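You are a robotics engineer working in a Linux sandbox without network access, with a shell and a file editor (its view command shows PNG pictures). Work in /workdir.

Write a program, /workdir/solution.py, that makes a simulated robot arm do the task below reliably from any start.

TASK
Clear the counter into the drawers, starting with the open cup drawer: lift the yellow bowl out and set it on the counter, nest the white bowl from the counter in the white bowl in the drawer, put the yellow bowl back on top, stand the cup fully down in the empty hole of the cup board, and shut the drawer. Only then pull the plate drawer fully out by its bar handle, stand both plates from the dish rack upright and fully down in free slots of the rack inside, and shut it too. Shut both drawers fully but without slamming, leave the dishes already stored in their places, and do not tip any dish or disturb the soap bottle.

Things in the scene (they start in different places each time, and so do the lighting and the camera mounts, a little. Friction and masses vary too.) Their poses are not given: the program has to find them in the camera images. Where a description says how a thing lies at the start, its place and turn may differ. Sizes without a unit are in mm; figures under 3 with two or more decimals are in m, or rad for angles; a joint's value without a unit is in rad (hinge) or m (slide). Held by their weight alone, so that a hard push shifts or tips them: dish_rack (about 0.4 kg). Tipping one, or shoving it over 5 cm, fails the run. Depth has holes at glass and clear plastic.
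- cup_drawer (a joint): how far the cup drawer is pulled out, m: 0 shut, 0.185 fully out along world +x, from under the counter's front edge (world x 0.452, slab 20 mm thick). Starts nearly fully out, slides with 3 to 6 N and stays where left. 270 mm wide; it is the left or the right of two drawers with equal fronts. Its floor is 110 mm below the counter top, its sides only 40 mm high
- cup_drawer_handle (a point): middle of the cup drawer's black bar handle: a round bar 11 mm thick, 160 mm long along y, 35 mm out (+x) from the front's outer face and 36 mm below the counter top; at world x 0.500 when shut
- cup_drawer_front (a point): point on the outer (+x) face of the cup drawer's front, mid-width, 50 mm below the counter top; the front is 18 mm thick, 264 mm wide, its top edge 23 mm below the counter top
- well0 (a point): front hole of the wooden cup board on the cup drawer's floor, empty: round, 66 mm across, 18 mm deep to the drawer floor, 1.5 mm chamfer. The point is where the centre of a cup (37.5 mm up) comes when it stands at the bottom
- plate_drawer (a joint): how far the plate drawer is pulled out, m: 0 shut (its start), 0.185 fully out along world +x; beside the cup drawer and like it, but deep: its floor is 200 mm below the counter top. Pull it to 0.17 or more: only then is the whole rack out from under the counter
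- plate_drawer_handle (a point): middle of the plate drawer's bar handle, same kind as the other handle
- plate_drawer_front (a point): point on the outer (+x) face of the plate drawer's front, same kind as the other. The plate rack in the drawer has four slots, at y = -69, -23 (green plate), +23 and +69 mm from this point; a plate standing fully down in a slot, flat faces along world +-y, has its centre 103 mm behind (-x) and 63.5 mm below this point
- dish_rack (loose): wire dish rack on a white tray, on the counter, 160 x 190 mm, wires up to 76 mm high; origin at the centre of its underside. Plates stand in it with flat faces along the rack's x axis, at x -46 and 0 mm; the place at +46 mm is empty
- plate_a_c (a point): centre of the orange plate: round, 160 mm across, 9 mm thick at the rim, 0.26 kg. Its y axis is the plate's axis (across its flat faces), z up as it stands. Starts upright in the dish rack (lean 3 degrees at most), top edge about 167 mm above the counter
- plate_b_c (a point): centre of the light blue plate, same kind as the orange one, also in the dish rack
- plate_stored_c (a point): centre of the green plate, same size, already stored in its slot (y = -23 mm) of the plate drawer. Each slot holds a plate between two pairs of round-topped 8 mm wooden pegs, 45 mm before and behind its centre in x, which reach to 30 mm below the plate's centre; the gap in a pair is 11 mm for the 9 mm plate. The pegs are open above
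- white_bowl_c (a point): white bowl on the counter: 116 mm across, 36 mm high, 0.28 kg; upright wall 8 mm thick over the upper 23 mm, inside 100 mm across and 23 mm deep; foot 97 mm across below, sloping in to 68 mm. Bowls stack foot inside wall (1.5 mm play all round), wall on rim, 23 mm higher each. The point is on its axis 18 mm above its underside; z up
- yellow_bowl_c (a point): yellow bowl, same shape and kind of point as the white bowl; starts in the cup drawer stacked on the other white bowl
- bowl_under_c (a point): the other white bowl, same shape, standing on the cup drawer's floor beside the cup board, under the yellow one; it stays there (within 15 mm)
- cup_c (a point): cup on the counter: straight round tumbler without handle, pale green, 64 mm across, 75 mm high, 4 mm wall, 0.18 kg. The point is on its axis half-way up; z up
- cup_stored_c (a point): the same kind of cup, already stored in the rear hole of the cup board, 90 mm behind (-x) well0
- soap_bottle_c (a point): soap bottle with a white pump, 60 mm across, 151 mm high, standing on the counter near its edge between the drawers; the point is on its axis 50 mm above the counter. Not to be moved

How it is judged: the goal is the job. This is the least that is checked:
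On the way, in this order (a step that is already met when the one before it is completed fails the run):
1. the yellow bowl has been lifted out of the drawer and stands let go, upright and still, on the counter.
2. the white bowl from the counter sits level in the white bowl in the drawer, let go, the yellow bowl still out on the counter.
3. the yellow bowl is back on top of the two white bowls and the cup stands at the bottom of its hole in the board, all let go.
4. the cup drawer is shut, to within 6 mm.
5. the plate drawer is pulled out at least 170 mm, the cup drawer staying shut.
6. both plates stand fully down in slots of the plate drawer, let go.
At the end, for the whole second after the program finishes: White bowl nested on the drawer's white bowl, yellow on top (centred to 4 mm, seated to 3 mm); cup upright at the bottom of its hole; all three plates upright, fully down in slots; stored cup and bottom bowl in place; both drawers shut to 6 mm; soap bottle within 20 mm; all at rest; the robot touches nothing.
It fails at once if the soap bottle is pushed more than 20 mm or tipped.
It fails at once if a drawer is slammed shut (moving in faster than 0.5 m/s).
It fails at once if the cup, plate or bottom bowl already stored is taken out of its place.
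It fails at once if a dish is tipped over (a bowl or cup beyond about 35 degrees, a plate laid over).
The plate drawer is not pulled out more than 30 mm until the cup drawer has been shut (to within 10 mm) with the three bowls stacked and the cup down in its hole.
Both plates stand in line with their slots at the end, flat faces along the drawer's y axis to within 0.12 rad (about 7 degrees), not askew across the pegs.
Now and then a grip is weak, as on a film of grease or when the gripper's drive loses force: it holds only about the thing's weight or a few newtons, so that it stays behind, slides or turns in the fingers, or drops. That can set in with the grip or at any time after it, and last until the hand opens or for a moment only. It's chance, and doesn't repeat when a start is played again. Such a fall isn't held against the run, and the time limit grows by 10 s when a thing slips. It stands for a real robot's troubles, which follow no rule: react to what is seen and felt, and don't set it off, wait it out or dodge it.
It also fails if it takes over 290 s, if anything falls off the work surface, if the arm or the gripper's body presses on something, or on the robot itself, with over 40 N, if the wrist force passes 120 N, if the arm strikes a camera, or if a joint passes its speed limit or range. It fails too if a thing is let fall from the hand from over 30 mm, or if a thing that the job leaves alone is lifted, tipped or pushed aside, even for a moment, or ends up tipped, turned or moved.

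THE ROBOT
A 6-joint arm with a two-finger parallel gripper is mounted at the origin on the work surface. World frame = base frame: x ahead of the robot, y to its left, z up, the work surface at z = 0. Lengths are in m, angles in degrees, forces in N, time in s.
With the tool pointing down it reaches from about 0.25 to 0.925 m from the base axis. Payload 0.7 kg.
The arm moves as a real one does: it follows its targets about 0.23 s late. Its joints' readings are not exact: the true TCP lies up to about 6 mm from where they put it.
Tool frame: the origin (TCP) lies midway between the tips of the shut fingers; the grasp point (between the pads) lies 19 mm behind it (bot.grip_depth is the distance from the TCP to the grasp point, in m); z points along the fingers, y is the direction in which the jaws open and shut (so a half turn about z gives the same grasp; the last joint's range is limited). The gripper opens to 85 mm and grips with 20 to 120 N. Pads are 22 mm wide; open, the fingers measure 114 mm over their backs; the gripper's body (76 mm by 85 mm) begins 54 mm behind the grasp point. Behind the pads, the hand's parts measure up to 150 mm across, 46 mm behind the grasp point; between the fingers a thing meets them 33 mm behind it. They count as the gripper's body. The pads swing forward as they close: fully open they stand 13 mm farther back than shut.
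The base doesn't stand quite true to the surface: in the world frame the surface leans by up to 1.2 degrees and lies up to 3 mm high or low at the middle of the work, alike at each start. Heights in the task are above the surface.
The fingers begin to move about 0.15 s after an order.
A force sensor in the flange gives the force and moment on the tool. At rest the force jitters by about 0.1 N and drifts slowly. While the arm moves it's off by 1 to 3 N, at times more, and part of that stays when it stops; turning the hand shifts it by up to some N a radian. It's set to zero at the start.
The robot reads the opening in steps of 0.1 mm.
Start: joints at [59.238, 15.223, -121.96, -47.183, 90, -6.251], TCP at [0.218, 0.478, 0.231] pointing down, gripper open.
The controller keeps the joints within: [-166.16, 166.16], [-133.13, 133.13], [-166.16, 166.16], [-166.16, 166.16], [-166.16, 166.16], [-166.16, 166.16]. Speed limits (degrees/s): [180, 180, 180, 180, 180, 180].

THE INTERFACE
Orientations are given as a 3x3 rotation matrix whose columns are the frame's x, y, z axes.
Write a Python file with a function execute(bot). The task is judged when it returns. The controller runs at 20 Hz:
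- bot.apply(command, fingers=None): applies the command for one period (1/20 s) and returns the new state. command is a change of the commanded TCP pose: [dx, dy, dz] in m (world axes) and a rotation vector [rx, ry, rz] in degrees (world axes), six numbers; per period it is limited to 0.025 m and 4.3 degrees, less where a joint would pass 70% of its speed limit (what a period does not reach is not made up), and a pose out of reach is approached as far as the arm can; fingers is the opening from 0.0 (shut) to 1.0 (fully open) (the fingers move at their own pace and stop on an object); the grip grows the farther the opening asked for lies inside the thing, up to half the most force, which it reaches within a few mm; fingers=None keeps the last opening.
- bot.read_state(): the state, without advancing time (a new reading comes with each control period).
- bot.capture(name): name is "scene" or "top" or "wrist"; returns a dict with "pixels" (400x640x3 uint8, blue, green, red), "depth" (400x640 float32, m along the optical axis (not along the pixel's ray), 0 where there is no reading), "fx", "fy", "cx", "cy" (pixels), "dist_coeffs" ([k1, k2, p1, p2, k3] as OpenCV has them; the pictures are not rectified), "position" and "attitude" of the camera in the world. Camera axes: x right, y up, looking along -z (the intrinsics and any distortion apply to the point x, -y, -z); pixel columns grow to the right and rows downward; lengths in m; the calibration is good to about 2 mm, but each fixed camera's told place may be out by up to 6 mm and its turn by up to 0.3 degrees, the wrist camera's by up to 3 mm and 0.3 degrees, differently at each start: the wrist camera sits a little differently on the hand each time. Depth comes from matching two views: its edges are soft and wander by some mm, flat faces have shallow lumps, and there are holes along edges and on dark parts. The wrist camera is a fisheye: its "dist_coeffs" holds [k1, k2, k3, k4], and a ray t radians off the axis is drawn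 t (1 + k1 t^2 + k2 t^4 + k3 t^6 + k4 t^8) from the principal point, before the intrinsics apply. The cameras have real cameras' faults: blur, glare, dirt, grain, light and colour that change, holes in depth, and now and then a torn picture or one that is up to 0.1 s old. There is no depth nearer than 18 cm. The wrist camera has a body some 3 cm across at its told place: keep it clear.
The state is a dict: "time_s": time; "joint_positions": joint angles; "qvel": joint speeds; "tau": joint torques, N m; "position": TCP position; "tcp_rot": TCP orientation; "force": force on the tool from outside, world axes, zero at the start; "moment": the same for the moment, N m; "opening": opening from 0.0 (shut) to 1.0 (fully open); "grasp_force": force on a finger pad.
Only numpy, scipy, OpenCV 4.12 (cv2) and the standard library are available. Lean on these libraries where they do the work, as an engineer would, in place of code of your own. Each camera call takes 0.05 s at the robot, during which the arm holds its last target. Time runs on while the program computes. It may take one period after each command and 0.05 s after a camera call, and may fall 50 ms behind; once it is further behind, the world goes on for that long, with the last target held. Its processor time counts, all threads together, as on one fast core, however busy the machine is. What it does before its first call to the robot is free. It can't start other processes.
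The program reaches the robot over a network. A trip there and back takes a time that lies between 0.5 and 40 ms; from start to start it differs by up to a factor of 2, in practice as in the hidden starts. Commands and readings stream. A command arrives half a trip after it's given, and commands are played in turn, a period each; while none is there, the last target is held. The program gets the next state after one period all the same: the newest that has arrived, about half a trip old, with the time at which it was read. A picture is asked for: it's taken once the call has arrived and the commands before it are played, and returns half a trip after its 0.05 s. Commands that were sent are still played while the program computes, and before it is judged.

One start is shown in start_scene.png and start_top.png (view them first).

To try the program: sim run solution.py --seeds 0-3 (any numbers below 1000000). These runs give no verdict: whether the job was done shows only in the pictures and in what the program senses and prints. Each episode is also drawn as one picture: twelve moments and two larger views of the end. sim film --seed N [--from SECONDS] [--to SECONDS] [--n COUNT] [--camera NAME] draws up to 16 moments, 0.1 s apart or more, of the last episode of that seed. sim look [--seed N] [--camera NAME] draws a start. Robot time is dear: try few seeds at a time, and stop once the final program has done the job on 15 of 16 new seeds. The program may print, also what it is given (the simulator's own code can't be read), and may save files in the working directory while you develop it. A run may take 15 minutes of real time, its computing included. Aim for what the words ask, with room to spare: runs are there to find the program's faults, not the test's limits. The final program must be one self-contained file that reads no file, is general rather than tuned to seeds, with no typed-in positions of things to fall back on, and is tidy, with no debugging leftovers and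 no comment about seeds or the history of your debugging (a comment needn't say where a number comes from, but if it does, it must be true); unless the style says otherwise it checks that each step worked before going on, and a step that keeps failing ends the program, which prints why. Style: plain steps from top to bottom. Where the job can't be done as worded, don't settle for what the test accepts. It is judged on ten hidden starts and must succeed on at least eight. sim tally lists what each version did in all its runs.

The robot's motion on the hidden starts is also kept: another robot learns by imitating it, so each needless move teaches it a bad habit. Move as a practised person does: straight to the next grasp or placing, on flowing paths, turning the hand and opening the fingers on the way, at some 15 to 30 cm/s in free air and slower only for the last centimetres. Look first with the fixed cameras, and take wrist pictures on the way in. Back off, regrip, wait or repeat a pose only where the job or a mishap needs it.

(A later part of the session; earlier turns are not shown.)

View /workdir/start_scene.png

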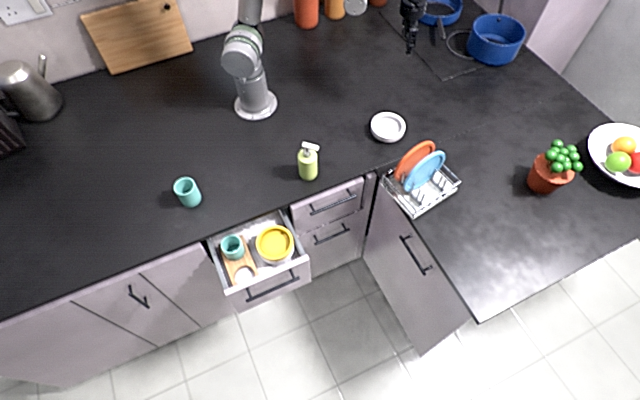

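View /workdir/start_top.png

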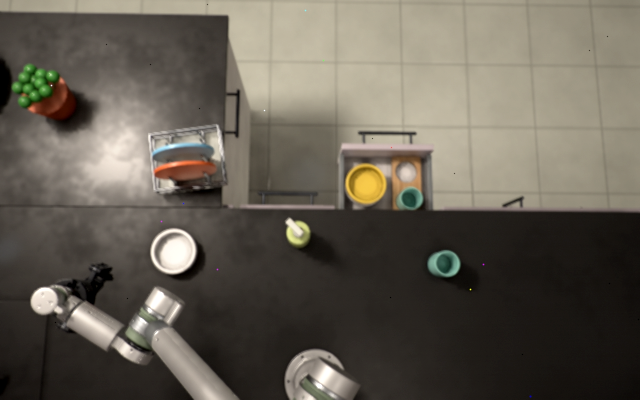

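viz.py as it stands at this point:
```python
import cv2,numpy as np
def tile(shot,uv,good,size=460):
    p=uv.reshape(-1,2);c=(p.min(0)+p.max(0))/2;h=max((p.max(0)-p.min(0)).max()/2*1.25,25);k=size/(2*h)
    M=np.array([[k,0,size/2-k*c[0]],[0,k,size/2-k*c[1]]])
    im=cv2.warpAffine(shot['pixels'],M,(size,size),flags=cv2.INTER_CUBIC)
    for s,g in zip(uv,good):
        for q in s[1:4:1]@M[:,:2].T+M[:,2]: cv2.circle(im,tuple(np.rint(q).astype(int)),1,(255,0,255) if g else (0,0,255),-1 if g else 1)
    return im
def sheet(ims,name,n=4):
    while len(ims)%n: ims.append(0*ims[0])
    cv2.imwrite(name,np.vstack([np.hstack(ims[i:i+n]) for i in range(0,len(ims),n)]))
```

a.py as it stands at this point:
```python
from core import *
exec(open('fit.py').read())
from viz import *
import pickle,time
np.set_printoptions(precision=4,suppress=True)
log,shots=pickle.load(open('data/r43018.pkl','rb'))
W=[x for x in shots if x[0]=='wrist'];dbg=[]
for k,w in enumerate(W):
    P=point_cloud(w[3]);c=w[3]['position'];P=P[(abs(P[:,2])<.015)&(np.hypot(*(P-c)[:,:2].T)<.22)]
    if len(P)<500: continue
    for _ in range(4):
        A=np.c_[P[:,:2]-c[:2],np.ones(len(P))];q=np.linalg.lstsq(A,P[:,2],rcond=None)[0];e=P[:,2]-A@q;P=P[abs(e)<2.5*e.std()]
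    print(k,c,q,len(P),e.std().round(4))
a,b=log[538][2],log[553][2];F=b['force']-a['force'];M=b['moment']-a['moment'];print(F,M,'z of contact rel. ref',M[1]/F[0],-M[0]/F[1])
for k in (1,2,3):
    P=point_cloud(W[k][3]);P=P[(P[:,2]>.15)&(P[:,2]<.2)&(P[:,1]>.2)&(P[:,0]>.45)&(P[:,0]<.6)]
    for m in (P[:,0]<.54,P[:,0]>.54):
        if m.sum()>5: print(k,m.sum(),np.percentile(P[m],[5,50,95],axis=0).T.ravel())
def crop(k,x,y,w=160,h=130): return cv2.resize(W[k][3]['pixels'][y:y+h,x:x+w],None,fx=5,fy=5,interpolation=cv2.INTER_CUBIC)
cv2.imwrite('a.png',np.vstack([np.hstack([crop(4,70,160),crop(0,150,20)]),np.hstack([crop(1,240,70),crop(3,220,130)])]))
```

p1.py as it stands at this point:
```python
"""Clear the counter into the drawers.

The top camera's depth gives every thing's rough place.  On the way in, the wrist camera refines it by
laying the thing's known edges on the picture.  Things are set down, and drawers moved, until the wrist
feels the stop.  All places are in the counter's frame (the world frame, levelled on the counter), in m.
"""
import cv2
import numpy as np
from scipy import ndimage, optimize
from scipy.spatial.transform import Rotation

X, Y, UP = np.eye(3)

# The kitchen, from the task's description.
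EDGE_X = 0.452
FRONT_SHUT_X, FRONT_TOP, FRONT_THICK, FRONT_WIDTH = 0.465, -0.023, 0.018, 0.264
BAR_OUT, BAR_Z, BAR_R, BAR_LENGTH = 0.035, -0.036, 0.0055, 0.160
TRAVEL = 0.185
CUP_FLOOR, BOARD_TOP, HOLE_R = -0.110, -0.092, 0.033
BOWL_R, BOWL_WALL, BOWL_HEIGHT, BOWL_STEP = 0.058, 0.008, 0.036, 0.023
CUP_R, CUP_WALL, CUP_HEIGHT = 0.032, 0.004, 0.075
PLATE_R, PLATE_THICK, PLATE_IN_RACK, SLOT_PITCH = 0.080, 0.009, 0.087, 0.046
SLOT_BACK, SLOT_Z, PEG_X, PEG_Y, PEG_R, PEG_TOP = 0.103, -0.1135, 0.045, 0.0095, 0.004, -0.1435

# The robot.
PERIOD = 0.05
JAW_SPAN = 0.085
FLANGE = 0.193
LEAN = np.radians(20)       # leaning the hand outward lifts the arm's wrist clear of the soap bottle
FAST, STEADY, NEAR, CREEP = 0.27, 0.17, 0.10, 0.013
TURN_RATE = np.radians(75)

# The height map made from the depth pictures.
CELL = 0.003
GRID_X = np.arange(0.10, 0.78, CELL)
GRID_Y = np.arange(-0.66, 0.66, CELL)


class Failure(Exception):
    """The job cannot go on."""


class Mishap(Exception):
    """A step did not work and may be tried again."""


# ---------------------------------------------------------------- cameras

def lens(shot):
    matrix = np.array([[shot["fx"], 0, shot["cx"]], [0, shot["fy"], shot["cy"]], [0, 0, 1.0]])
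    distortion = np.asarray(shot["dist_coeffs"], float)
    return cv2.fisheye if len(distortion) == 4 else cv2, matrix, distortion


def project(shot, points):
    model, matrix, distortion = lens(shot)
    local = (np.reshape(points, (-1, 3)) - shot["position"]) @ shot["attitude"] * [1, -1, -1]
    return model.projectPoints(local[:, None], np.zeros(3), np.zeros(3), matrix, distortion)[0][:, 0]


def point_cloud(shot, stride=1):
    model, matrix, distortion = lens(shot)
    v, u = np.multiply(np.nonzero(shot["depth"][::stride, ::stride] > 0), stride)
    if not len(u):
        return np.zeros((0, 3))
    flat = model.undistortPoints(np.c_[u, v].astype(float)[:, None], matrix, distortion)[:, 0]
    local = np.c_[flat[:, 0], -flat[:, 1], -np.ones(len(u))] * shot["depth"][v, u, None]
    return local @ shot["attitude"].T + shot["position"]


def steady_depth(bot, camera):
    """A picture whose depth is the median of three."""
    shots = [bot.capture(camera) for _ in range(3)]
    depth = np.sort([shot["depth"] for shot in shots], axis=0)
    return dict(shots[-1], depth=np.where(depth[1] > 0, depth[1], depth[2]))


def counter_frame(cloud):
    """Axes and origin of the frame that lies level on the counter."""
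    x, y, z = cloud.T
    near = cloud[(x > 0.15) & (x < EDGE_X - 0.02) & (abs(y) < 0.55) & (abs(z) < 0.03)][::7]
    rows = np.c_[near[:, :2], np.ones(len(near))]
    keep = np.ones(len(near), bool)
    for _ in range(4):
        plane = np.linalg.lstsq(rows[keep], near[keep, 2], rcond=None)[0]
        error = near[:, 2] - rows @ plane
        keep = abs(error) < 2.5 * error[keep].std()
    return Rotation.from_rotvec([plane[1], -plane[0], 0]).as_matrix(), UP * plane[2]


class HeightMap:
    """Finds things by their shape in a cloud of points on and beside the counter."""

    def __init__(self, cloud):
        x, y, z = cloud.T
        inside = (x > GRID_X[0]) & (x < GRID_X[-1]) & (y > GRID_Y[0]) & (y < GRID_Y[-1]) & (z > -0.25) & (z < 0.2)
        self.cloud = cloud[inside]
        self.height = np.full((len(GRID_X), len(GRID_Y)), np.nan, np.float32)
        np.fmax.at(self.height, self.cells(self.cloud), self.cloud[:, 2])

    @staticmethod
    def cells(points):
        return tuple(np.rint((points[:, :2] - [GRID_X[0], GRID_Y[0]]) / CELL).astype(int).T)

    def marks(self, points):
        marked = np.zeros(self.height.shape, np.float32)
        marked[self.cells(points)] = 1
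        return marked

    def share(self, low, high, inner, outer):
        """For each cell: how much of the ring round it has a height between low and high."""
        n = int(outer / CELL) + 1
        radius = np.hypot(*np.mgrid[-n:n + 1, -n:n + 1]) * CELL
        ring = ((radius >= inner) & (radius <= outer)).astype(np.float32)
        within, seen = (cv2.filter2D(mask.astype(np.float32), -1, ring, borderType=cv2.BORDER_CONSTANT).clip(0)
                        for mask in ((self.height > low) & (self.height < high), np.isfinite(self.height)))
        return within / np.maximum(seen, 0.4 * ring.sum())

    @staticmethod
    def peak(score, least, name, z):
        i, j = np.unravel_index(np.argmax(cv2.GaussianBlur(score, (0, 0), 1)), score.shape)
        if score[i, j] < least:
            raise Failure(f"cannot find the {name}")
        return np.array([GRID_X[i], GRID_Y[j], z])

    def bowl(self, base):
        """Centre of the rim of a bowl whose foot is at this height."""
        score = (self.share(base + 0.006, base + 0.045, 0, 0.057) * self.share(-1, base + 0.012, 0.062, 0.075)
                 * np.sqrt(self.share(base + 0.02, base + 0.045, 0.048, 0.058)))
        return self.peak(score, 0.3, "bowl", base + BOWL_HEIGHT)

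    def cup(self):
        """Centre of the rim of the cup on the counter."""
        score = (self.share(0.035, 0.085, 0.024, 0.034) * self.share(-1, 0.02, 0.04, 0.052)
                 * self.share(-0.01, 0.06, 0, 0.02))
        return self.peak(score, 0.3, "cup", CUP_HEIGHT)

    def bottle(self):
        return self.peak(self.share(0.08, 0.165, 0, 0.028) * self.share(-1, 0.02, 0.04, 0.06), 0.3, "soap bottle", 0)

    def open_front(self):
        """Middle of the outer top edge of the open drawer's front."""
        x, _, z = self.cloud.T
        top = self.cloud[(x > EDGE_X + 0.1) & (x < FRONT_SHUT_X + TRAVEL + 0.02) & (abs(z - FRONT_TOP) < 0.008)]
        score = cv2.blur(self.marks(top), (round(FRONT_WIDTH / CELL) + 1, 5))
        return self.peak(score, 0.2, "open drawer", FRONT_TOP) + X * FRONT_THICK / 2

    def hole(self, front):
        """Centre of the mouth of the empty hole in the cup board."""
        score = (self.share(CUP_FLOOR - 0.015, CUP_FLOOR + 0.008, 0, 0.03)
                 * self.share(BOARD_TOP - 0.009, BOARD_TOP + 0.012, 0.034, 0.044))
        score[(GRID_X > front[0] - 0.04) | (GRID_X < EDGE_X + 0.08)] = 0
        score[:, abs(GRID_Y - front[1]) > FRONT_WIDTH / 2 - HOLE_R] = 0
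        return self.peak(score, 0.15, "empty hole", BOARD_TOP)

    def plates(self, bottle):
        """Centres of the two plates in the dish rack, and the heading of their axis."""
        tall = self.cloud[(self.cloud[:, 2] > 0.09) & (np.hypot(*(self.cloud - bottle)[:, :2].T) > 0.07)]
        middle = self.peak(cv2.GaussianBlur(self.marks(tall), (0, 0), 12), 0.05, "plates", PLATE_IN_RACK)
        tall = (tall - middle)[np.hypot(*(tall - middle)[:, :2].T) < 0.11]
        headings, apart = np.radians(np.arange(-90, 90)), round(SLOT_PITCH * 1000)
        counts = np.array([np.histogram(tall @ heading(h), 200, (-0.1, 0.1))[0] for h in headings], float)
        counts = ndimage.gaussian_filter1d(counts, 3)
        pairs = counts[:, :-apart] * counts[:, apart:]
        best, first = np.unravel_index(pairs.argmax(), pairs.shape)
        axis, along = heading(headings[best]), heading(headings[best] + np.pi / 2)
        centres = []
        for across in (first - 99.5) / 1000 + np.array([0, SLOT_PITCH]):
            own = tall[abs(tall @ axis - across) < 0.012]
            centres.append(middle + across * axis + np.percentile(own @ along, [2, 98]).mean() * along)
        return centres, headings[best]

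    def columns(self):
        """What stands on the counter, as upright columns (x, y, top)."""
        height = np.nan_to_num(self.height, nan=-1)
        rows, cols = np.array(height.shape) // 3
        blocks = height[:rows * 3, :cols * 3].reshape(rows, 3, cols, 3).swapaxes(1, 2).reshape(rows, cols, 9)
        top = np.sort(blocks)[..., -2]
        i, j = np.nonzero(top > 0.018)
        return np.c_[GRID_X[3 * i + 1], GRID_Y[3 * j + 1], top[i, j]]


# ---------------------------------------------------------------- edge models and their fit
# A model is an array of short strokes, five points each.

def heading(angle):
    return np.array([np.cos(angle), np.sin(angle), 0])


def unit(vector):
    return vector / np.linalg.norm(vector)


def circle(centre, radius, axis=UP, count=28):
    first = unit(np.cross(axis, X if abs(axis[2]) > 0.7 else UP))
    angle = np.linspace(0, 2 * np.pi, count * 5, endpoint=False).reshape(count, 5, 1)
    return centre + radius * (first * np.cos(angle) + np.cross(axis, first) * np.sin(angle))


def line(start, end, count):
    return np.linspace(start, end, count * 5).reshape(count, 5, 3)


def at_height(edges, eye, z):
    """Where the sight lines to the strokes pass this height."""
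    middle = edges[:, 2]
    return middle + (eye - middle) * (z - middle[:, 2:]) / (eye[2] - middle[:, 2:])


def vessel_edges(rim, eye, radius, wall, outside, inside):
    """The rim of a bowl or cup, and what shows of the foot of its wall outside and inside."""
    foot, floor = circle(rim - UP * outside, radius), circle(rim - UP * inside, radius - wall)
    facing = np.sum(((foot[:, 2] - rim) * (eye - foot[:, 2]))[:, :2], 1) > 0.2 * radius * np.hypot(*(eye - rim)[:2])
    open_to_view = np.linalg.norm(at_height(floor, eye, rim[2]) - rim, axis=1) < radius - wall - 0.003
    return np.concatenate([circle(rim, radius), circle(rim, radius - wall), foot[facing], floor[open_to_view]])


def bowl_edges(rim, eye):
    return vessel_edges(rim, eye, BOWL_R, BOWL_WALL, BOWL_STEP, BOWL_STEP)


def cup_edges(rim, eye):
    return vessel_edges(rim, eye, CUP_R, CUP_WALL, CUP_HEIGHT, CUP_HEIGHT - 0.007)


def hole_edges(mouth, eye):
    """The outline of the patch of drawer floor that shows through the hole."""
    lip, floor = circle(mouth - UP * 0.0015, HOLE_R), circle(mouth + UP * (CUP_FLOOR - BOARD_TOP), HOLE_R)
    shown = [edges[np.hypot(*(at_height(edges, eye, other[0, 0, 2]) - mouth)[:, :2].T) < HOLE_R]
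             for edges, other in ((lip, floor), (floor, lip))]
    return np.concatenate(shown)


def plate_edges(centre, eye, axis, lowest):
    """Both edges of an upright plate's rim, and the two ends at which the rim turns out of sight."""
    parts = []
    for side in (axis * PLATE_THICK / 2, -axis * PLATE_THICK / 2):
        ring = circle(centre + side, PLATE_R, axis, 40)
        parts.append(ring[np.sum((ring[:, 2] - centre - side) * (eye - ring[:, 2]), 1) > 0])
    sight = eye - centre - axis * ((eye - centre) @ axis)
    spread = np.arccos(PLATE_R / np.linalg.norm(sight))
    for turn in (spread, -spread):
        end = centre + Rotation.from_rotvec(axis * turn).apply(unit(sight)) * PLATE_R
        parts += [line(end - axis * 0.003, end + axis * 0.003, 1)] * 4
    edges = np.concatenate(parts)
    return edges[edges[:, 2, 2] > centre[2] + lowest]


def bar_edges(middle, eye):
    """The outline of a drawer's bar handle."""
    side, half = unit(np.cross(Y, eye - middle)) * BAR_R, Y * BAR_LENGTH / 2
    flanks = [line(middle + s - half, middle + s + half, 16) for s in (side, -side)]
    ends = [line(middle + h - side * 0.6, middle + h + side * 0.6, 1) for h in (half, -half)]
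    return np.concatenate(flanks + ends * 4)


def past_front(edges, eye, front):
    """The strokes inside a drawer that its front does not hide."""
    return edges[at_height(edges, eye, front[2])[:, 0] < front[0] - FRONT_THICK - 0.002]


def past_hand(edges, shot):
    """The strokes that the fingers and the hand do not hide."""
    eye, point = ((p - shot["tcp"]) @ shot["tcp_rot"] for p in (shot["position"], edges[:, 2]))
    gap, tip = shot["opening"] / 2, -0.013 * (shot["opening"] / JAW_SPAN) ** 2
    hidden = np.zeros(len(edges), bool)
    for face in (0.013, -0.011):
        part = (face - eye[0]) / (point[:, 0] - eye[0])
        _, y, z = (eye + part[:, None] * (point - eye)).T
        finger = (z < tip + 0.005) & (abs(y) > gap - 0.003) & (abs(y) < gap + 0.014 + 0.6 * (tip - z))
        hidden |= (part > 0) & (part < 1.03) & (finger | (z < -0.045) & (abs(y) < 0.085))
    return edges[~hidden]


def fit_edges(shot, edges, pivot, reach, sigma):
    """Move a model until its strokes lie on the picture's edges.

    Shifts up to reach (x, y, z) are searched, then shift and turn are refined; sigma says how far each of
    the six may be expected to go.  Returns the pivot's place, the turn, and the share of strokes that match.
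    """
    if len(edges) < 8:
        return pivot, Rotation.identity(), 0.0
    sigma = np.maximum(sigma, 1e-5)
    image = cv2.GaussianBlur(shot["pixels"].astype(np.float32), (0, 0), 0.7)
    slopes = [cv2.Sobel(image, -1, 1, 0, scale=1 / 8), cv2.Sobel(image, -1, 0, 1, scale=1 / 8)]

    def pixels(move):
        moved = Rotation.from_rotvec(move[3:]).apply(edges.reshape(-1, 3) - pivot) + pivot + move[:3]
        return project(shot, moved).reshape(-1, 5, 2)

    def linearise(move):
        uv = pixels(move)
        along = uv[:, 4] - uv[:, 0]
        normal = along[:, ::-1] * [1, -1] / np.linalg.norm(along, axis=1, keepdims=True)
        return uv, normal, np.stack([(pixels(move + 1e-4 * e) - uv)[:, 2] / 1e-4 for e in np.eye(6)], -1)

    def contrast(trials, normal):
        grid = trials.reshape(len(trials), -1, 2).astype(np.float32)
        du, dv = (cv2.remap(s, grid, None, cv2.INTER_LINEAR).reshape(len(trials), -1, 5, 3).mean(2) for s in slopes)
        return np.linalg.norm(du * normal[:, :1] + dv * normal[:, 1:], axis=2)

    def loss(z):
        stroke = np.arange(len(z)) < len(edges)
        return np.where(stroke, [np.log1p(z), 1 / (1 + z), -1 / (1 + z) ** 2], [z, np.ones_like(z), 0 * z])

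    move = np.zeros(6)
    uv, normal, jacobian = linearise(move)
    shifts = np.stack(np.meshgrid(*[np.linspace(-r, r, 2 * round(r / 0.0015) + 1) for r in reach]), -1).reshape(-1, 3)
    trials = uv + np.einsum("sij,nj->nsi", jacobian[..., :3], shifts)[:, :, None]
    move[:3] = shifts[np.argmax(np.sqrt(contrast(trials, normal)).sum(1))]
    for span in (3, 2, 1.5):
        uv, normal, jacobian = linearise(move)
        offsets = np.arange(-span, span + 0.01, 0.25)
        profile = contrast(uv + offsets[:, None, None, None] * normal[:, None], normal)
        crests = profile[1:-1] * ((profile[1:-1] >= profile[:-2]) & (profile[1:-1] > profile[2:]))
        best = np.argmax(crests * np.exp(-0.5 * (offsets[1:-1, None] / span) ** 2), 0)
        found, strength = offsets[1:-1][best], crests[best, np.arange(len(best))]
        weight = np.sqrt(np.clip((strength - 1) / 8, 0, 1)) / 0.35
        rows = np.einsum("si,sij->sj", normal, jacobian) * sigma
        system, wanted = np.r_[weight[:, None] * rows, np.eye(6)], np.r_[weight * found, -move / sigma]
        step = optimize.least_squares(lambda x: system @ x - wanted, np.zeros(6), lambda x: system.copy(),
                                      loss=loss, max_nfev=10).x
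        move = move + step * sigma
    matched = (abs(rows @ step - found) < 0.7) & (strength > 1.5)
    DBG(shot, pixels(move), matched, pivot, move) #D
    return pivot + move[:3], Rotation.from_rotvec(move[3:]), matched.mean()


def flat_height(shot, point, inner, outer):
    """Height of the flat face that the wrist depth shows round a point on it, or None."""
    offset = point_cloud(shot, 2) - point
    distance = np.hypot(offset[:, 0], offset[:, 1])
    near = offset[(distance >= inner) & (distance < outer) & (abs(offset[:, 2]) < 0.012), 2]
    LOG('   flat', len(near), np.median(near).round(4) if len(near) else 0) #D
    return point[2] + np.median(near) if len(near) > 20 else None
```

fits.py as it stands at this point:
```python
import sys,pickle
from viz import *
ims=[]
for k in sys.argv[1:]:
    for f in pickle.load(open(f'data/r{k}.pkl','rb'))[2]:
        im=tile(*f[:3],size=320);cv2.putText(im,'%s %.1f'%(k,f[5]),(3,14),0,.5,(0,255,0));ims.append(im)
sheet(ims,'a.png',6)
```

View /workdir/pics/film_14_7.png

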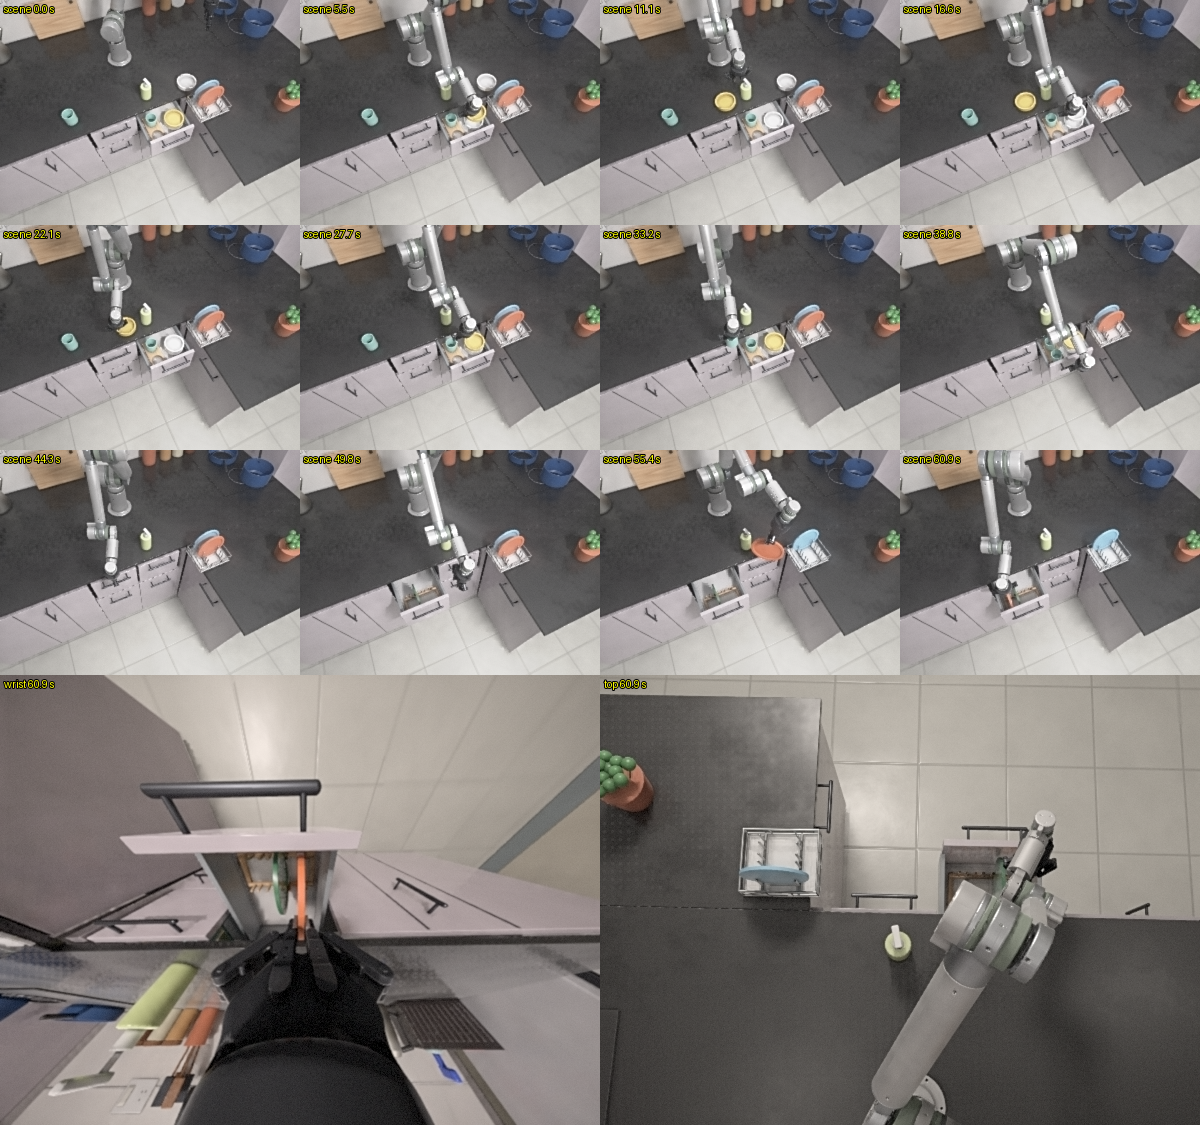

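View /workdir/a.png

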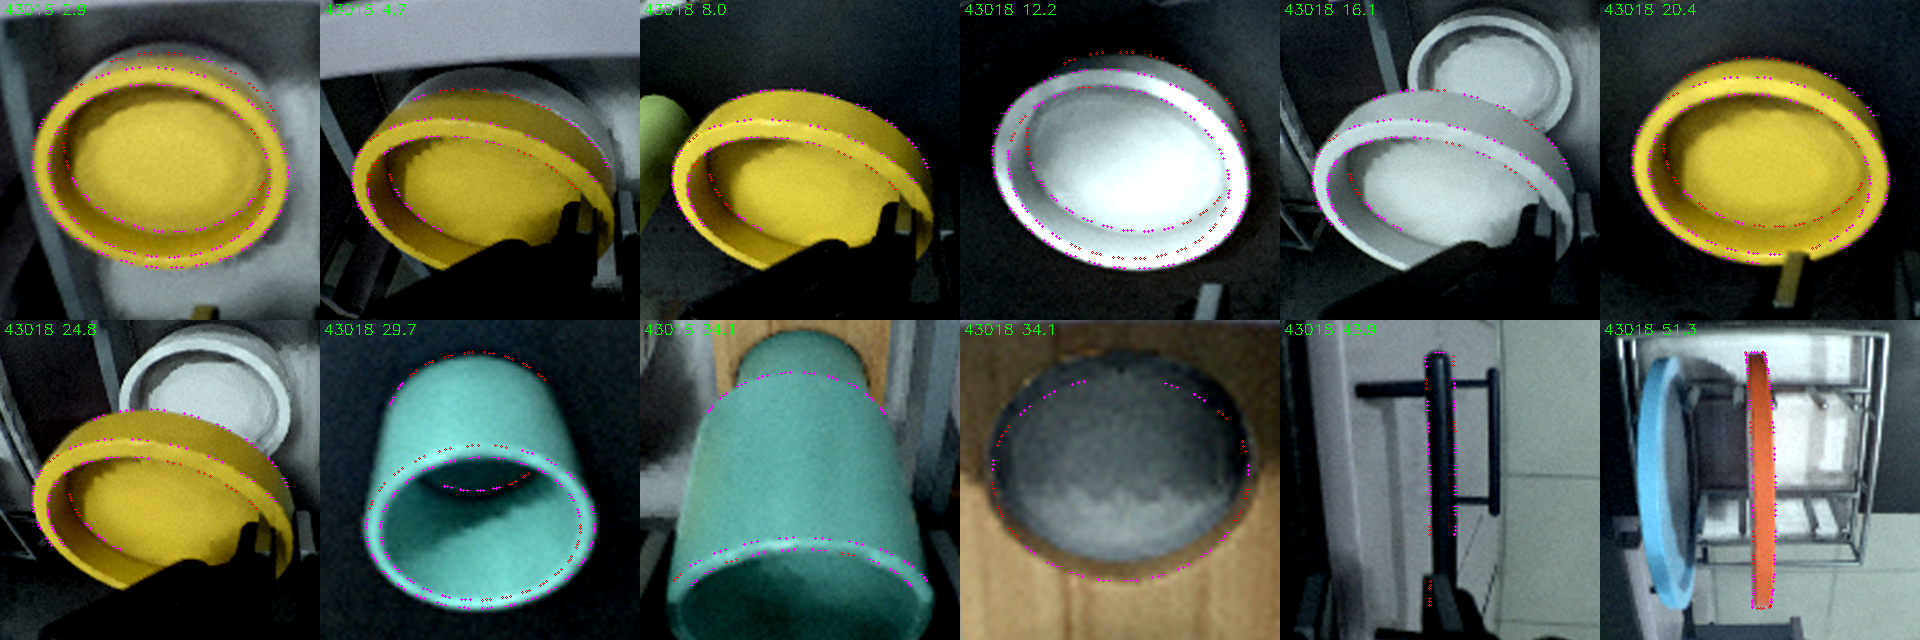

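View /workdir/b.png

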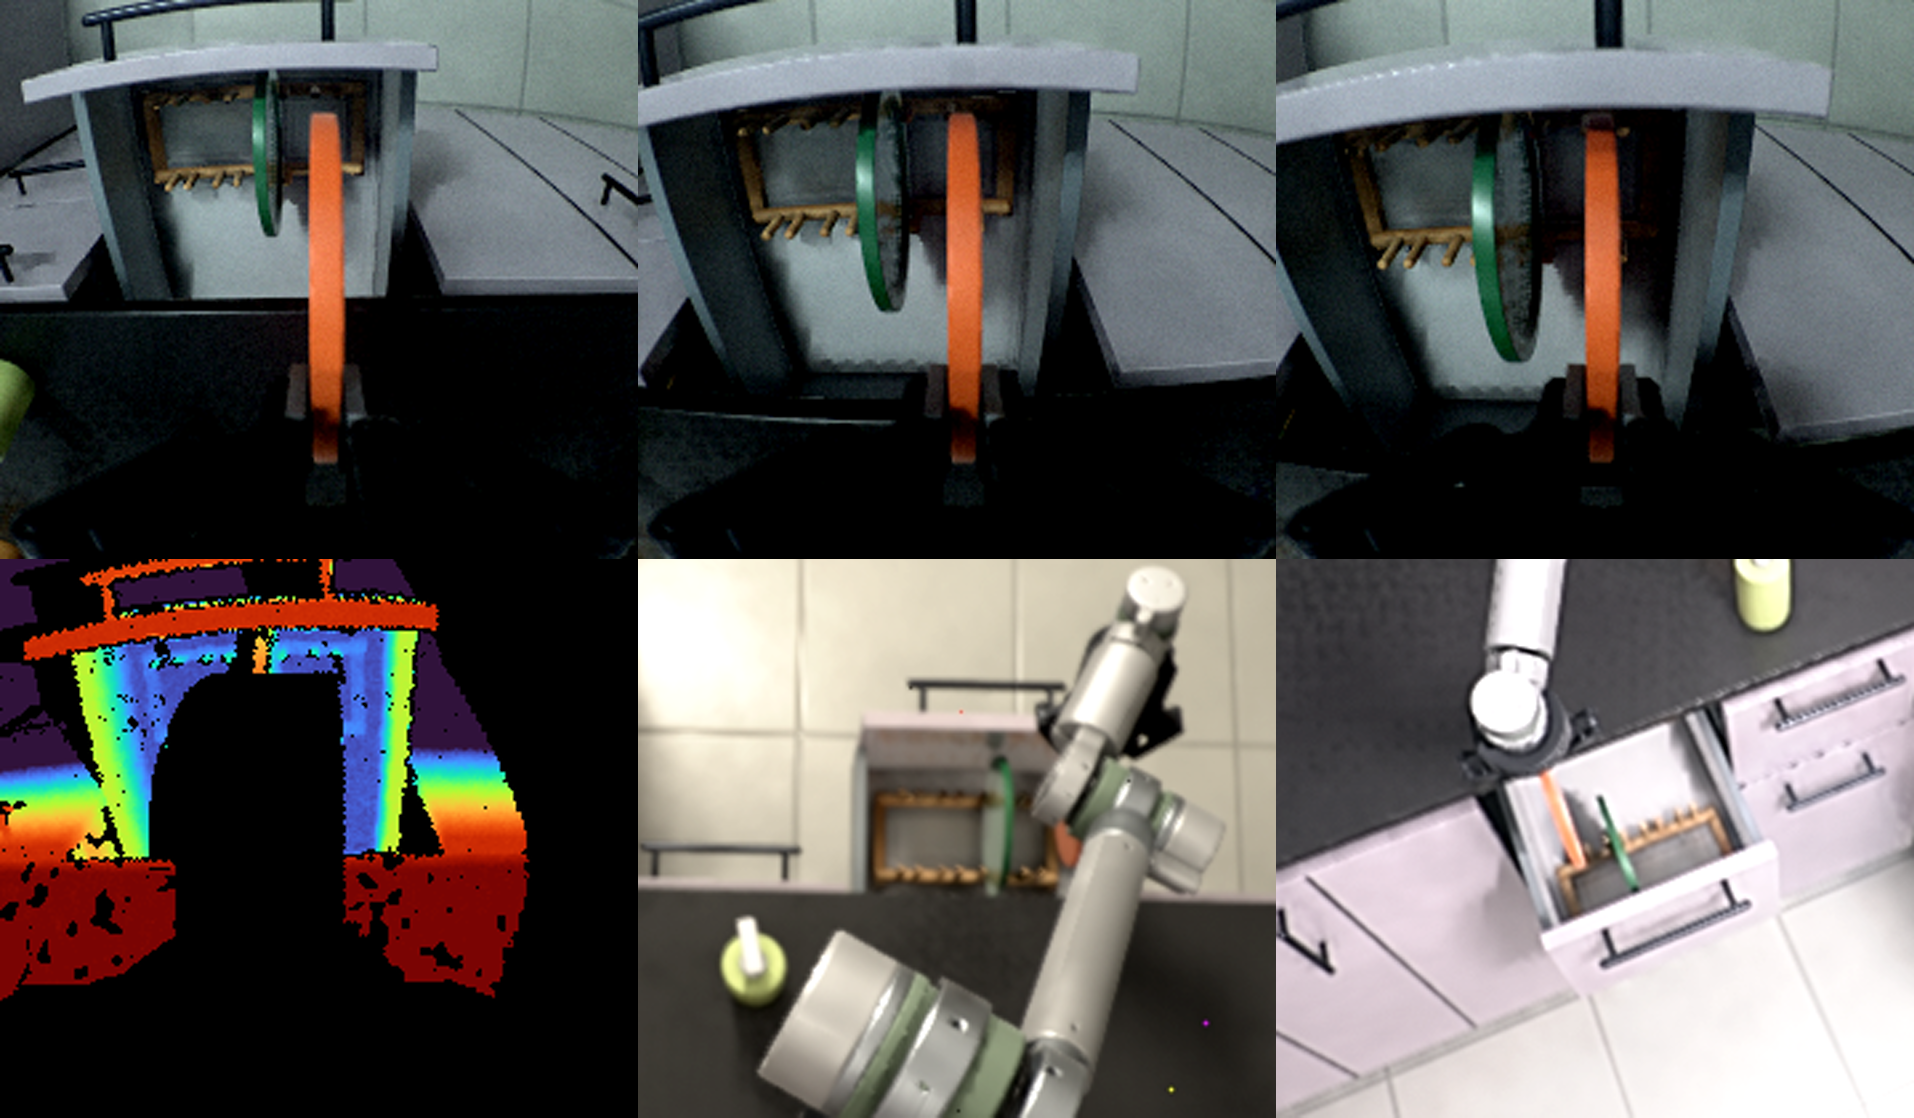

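```bash
cd /workdir; python3 - <<'E'
s=open('p1.py').read()
s=s.replace('''def past_front(edges''','''def front_edges(front, eye):
    """The top of a drawer's front, given by the middle of its outer edge, and its handle."""
    half, back = Y * FRONT_WIDTH / 2, -X * FRONT_THICK
    sides = [line(front + b - half, front + b + half, 12) for b in (0 * back, back)]
    ends = [line(front + h + 0.15 * back, front + h + 0.85 * back, 1) for h in (half, -half)]
    return np.concatenate(sides + ends * 6 + [bar_edges(front + [BAR_OUT, 0, BAR_Z - FRONT_TOP], eye)])


def past_front(edges''')
s=s.replace('''def fit_edges(''','''def warmth(shot):
    """The picture as red less blue: wood stands out from grey, shadows hardly show."""
    blue, _, red = cv2.split(cv2.GaussianBlur(shot["pixels"].astype(np.float32), (0, 0), 0.5))
    return dict(shot, pixels=cv2.merge([150 * (red - blue) / (red + blue + 60)] * 3))


def fit_edges(''')
s=s.replace("DBG(shot, pixels","DBG(dict(shot,pixels=(shot['pixels'] if shot['pixels'].dtype==np.uint8 else (shot['pixels']*2+60).clip(0,255).astype(np.uint8))), pixels")
open('p1.py','w').write(s)
E
cat > off.py <<'E'
import pickle,sys
from viz import *
exec(open('p1.py').read()+open('p2.py').read()+open('p3.py').read())
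np.set_printoptions(precision=4,suppress=True,linewidth=200)
D=[]
def LOG(*a): pass
def DBG(shot,uv,good,pivot,move): D.append((shot,uv,good))
def load(k): return pickle.load(open(f'data/r{k}.pkl','rb'))
def levelled(k):
    log,shots,F=load(k);d=np.sort([s[3]['depth'] for s in shots[:3]],0)
    A,o=counter_frame(point_cloud(dict(shots[2][3],depth=np.where(d[1]>0,d[1],d[2]))))
    return [dict(c,position=(c['position']-o)@A,attitude=A.T@c['attitude'],tcp=(s['position']-o)@A,tcp_rot=A.T@s['tcp_rot'],opening=s['opening']*.085,t=s['time_s']) for n,i,s,c in shots if n=='wrist']
def show(n=6): sheet([tile(*d,size=320) for d in D],'a.png',n)
E
cat > a.py <<'E'
exec(open('off.py').read())
W=levelled(43018)
for w in W:
    g=np.array([.572,.0178,-.0935]);e=w['position']
    if abs(e[0]-.62)<.12 and abs(e[1]-.05)<.1 and w['t']<35:
        E=past_hand(past_front(hole_edges(g,e),e,np.array([.636,0,-.025])),w)
        p,r,m=fit_edges(warmth(w),E,g,(.012,.012,0),[.01,.01,.0005,0,0,0]);print(w['t'],e,p,m,len(E))
for w in W[-3:]:
    g=np.array([.649,-.194,-.0236]);e=w['position']
    p,r,m=fit_edges(w,front_edges(g,e),g,(.009,.012,0.003),[.01,.01,.005,0,0,0.01]);print(w['t'],e,p,m,r.as_rotvec(degrees=True))
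    c=w['tcp']+PLATE.offset
    q,r,m=fit_edges(w,past_hand(plate_edges(c,e,Y,-.08),w),c,(.006,.0045,.006),[.005,.005,.005,.01,0,0.01]);print('   plate',q-c,m,r.as_rotvec(degrees=True))
    g=p+[-.103,-.023,-.0905]
    q,r,m=fit_edges(w,past_front(plate_edges(g,e,Y,-.03),e,p),g,(.00,.006,.00),[.003,.005,.001,.03,0,0.02]);print('   green',q-g,m,r.as_rotvec(degrees=True),'at pegs',(q+r.apply([0,0,-.045])-g)[1])
show()
E
python3 a.py
```

View /workdir/a.png

```text
2.8583 [0.6554 0.0974 0.1481] [ 0.5773  0.0156 -0.0934] 0.9523809523809523 21
4.6583 [0.655  0.0884 0.0385] [ 0.5782  0.0162 -0.0935] 1.0 11
16.0667 [0.654  0.0912 0.1469] [ 0.5773  0.0162 -0.0934] 1.0 23
24.825 [0.6554 0.0904 0.1557] [ 0.5777  0.0163 -0.0936] 0.9545454545454546 22
34.075 [0.6417 0.0196 0.1568] [ 0.5769  0.0168 -0.0933] 1.0 27
34.125 [0.6419 0.0197 0.1567] [ 0.5769  0.0167 -0.0932] 0.9629629629629629 27
57.0833 [ 0.664  -0.2585  0.257 ] [ 0.6465 -0.1995 -0.0288] 0.7894736842105263 [0.     0.     0.8111]
   plate [-0.0019  0.0013 -0.0039] 0.9583333333333334 [0.3842 0.     0.1926]
   green [-0.003   0.0016  0.0001] 0.7941176470588235 [-0.7371 -0.      1.6158] at pegs 0.0009907762359512018
58.5417 [ 0.6596 -0.2602  0.1478] [ 0.6471 -0.1939 -0.0281] 0.8026315789473685 [0.     0.     0.8099]
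   plate [-0.0018  0.001  -0.0035] 0.875 [0.365  0.     0.0777]
   green [-0.002  -0.0029 -0.    ] 0.8333333333333334 [0.3965 0.     0.8732] at pegs -0.002599417522888531
59.4917 [ 0.659  -0.2599  0.102 ] [ 0.6475 -0.1939 -0.0276] 0.8026315789473685 [0.     0.     0.8409]
   plate [ 0.0002  0.0013 -0.0058] 0.8333333333333334 [ 0.5658 -0.      0.0421]
   green [-0.0023 -0.0037  0.    ] 0.8571428571428571 [0.0067 0.     1.2067] at pegs -0.003646748153571966
```

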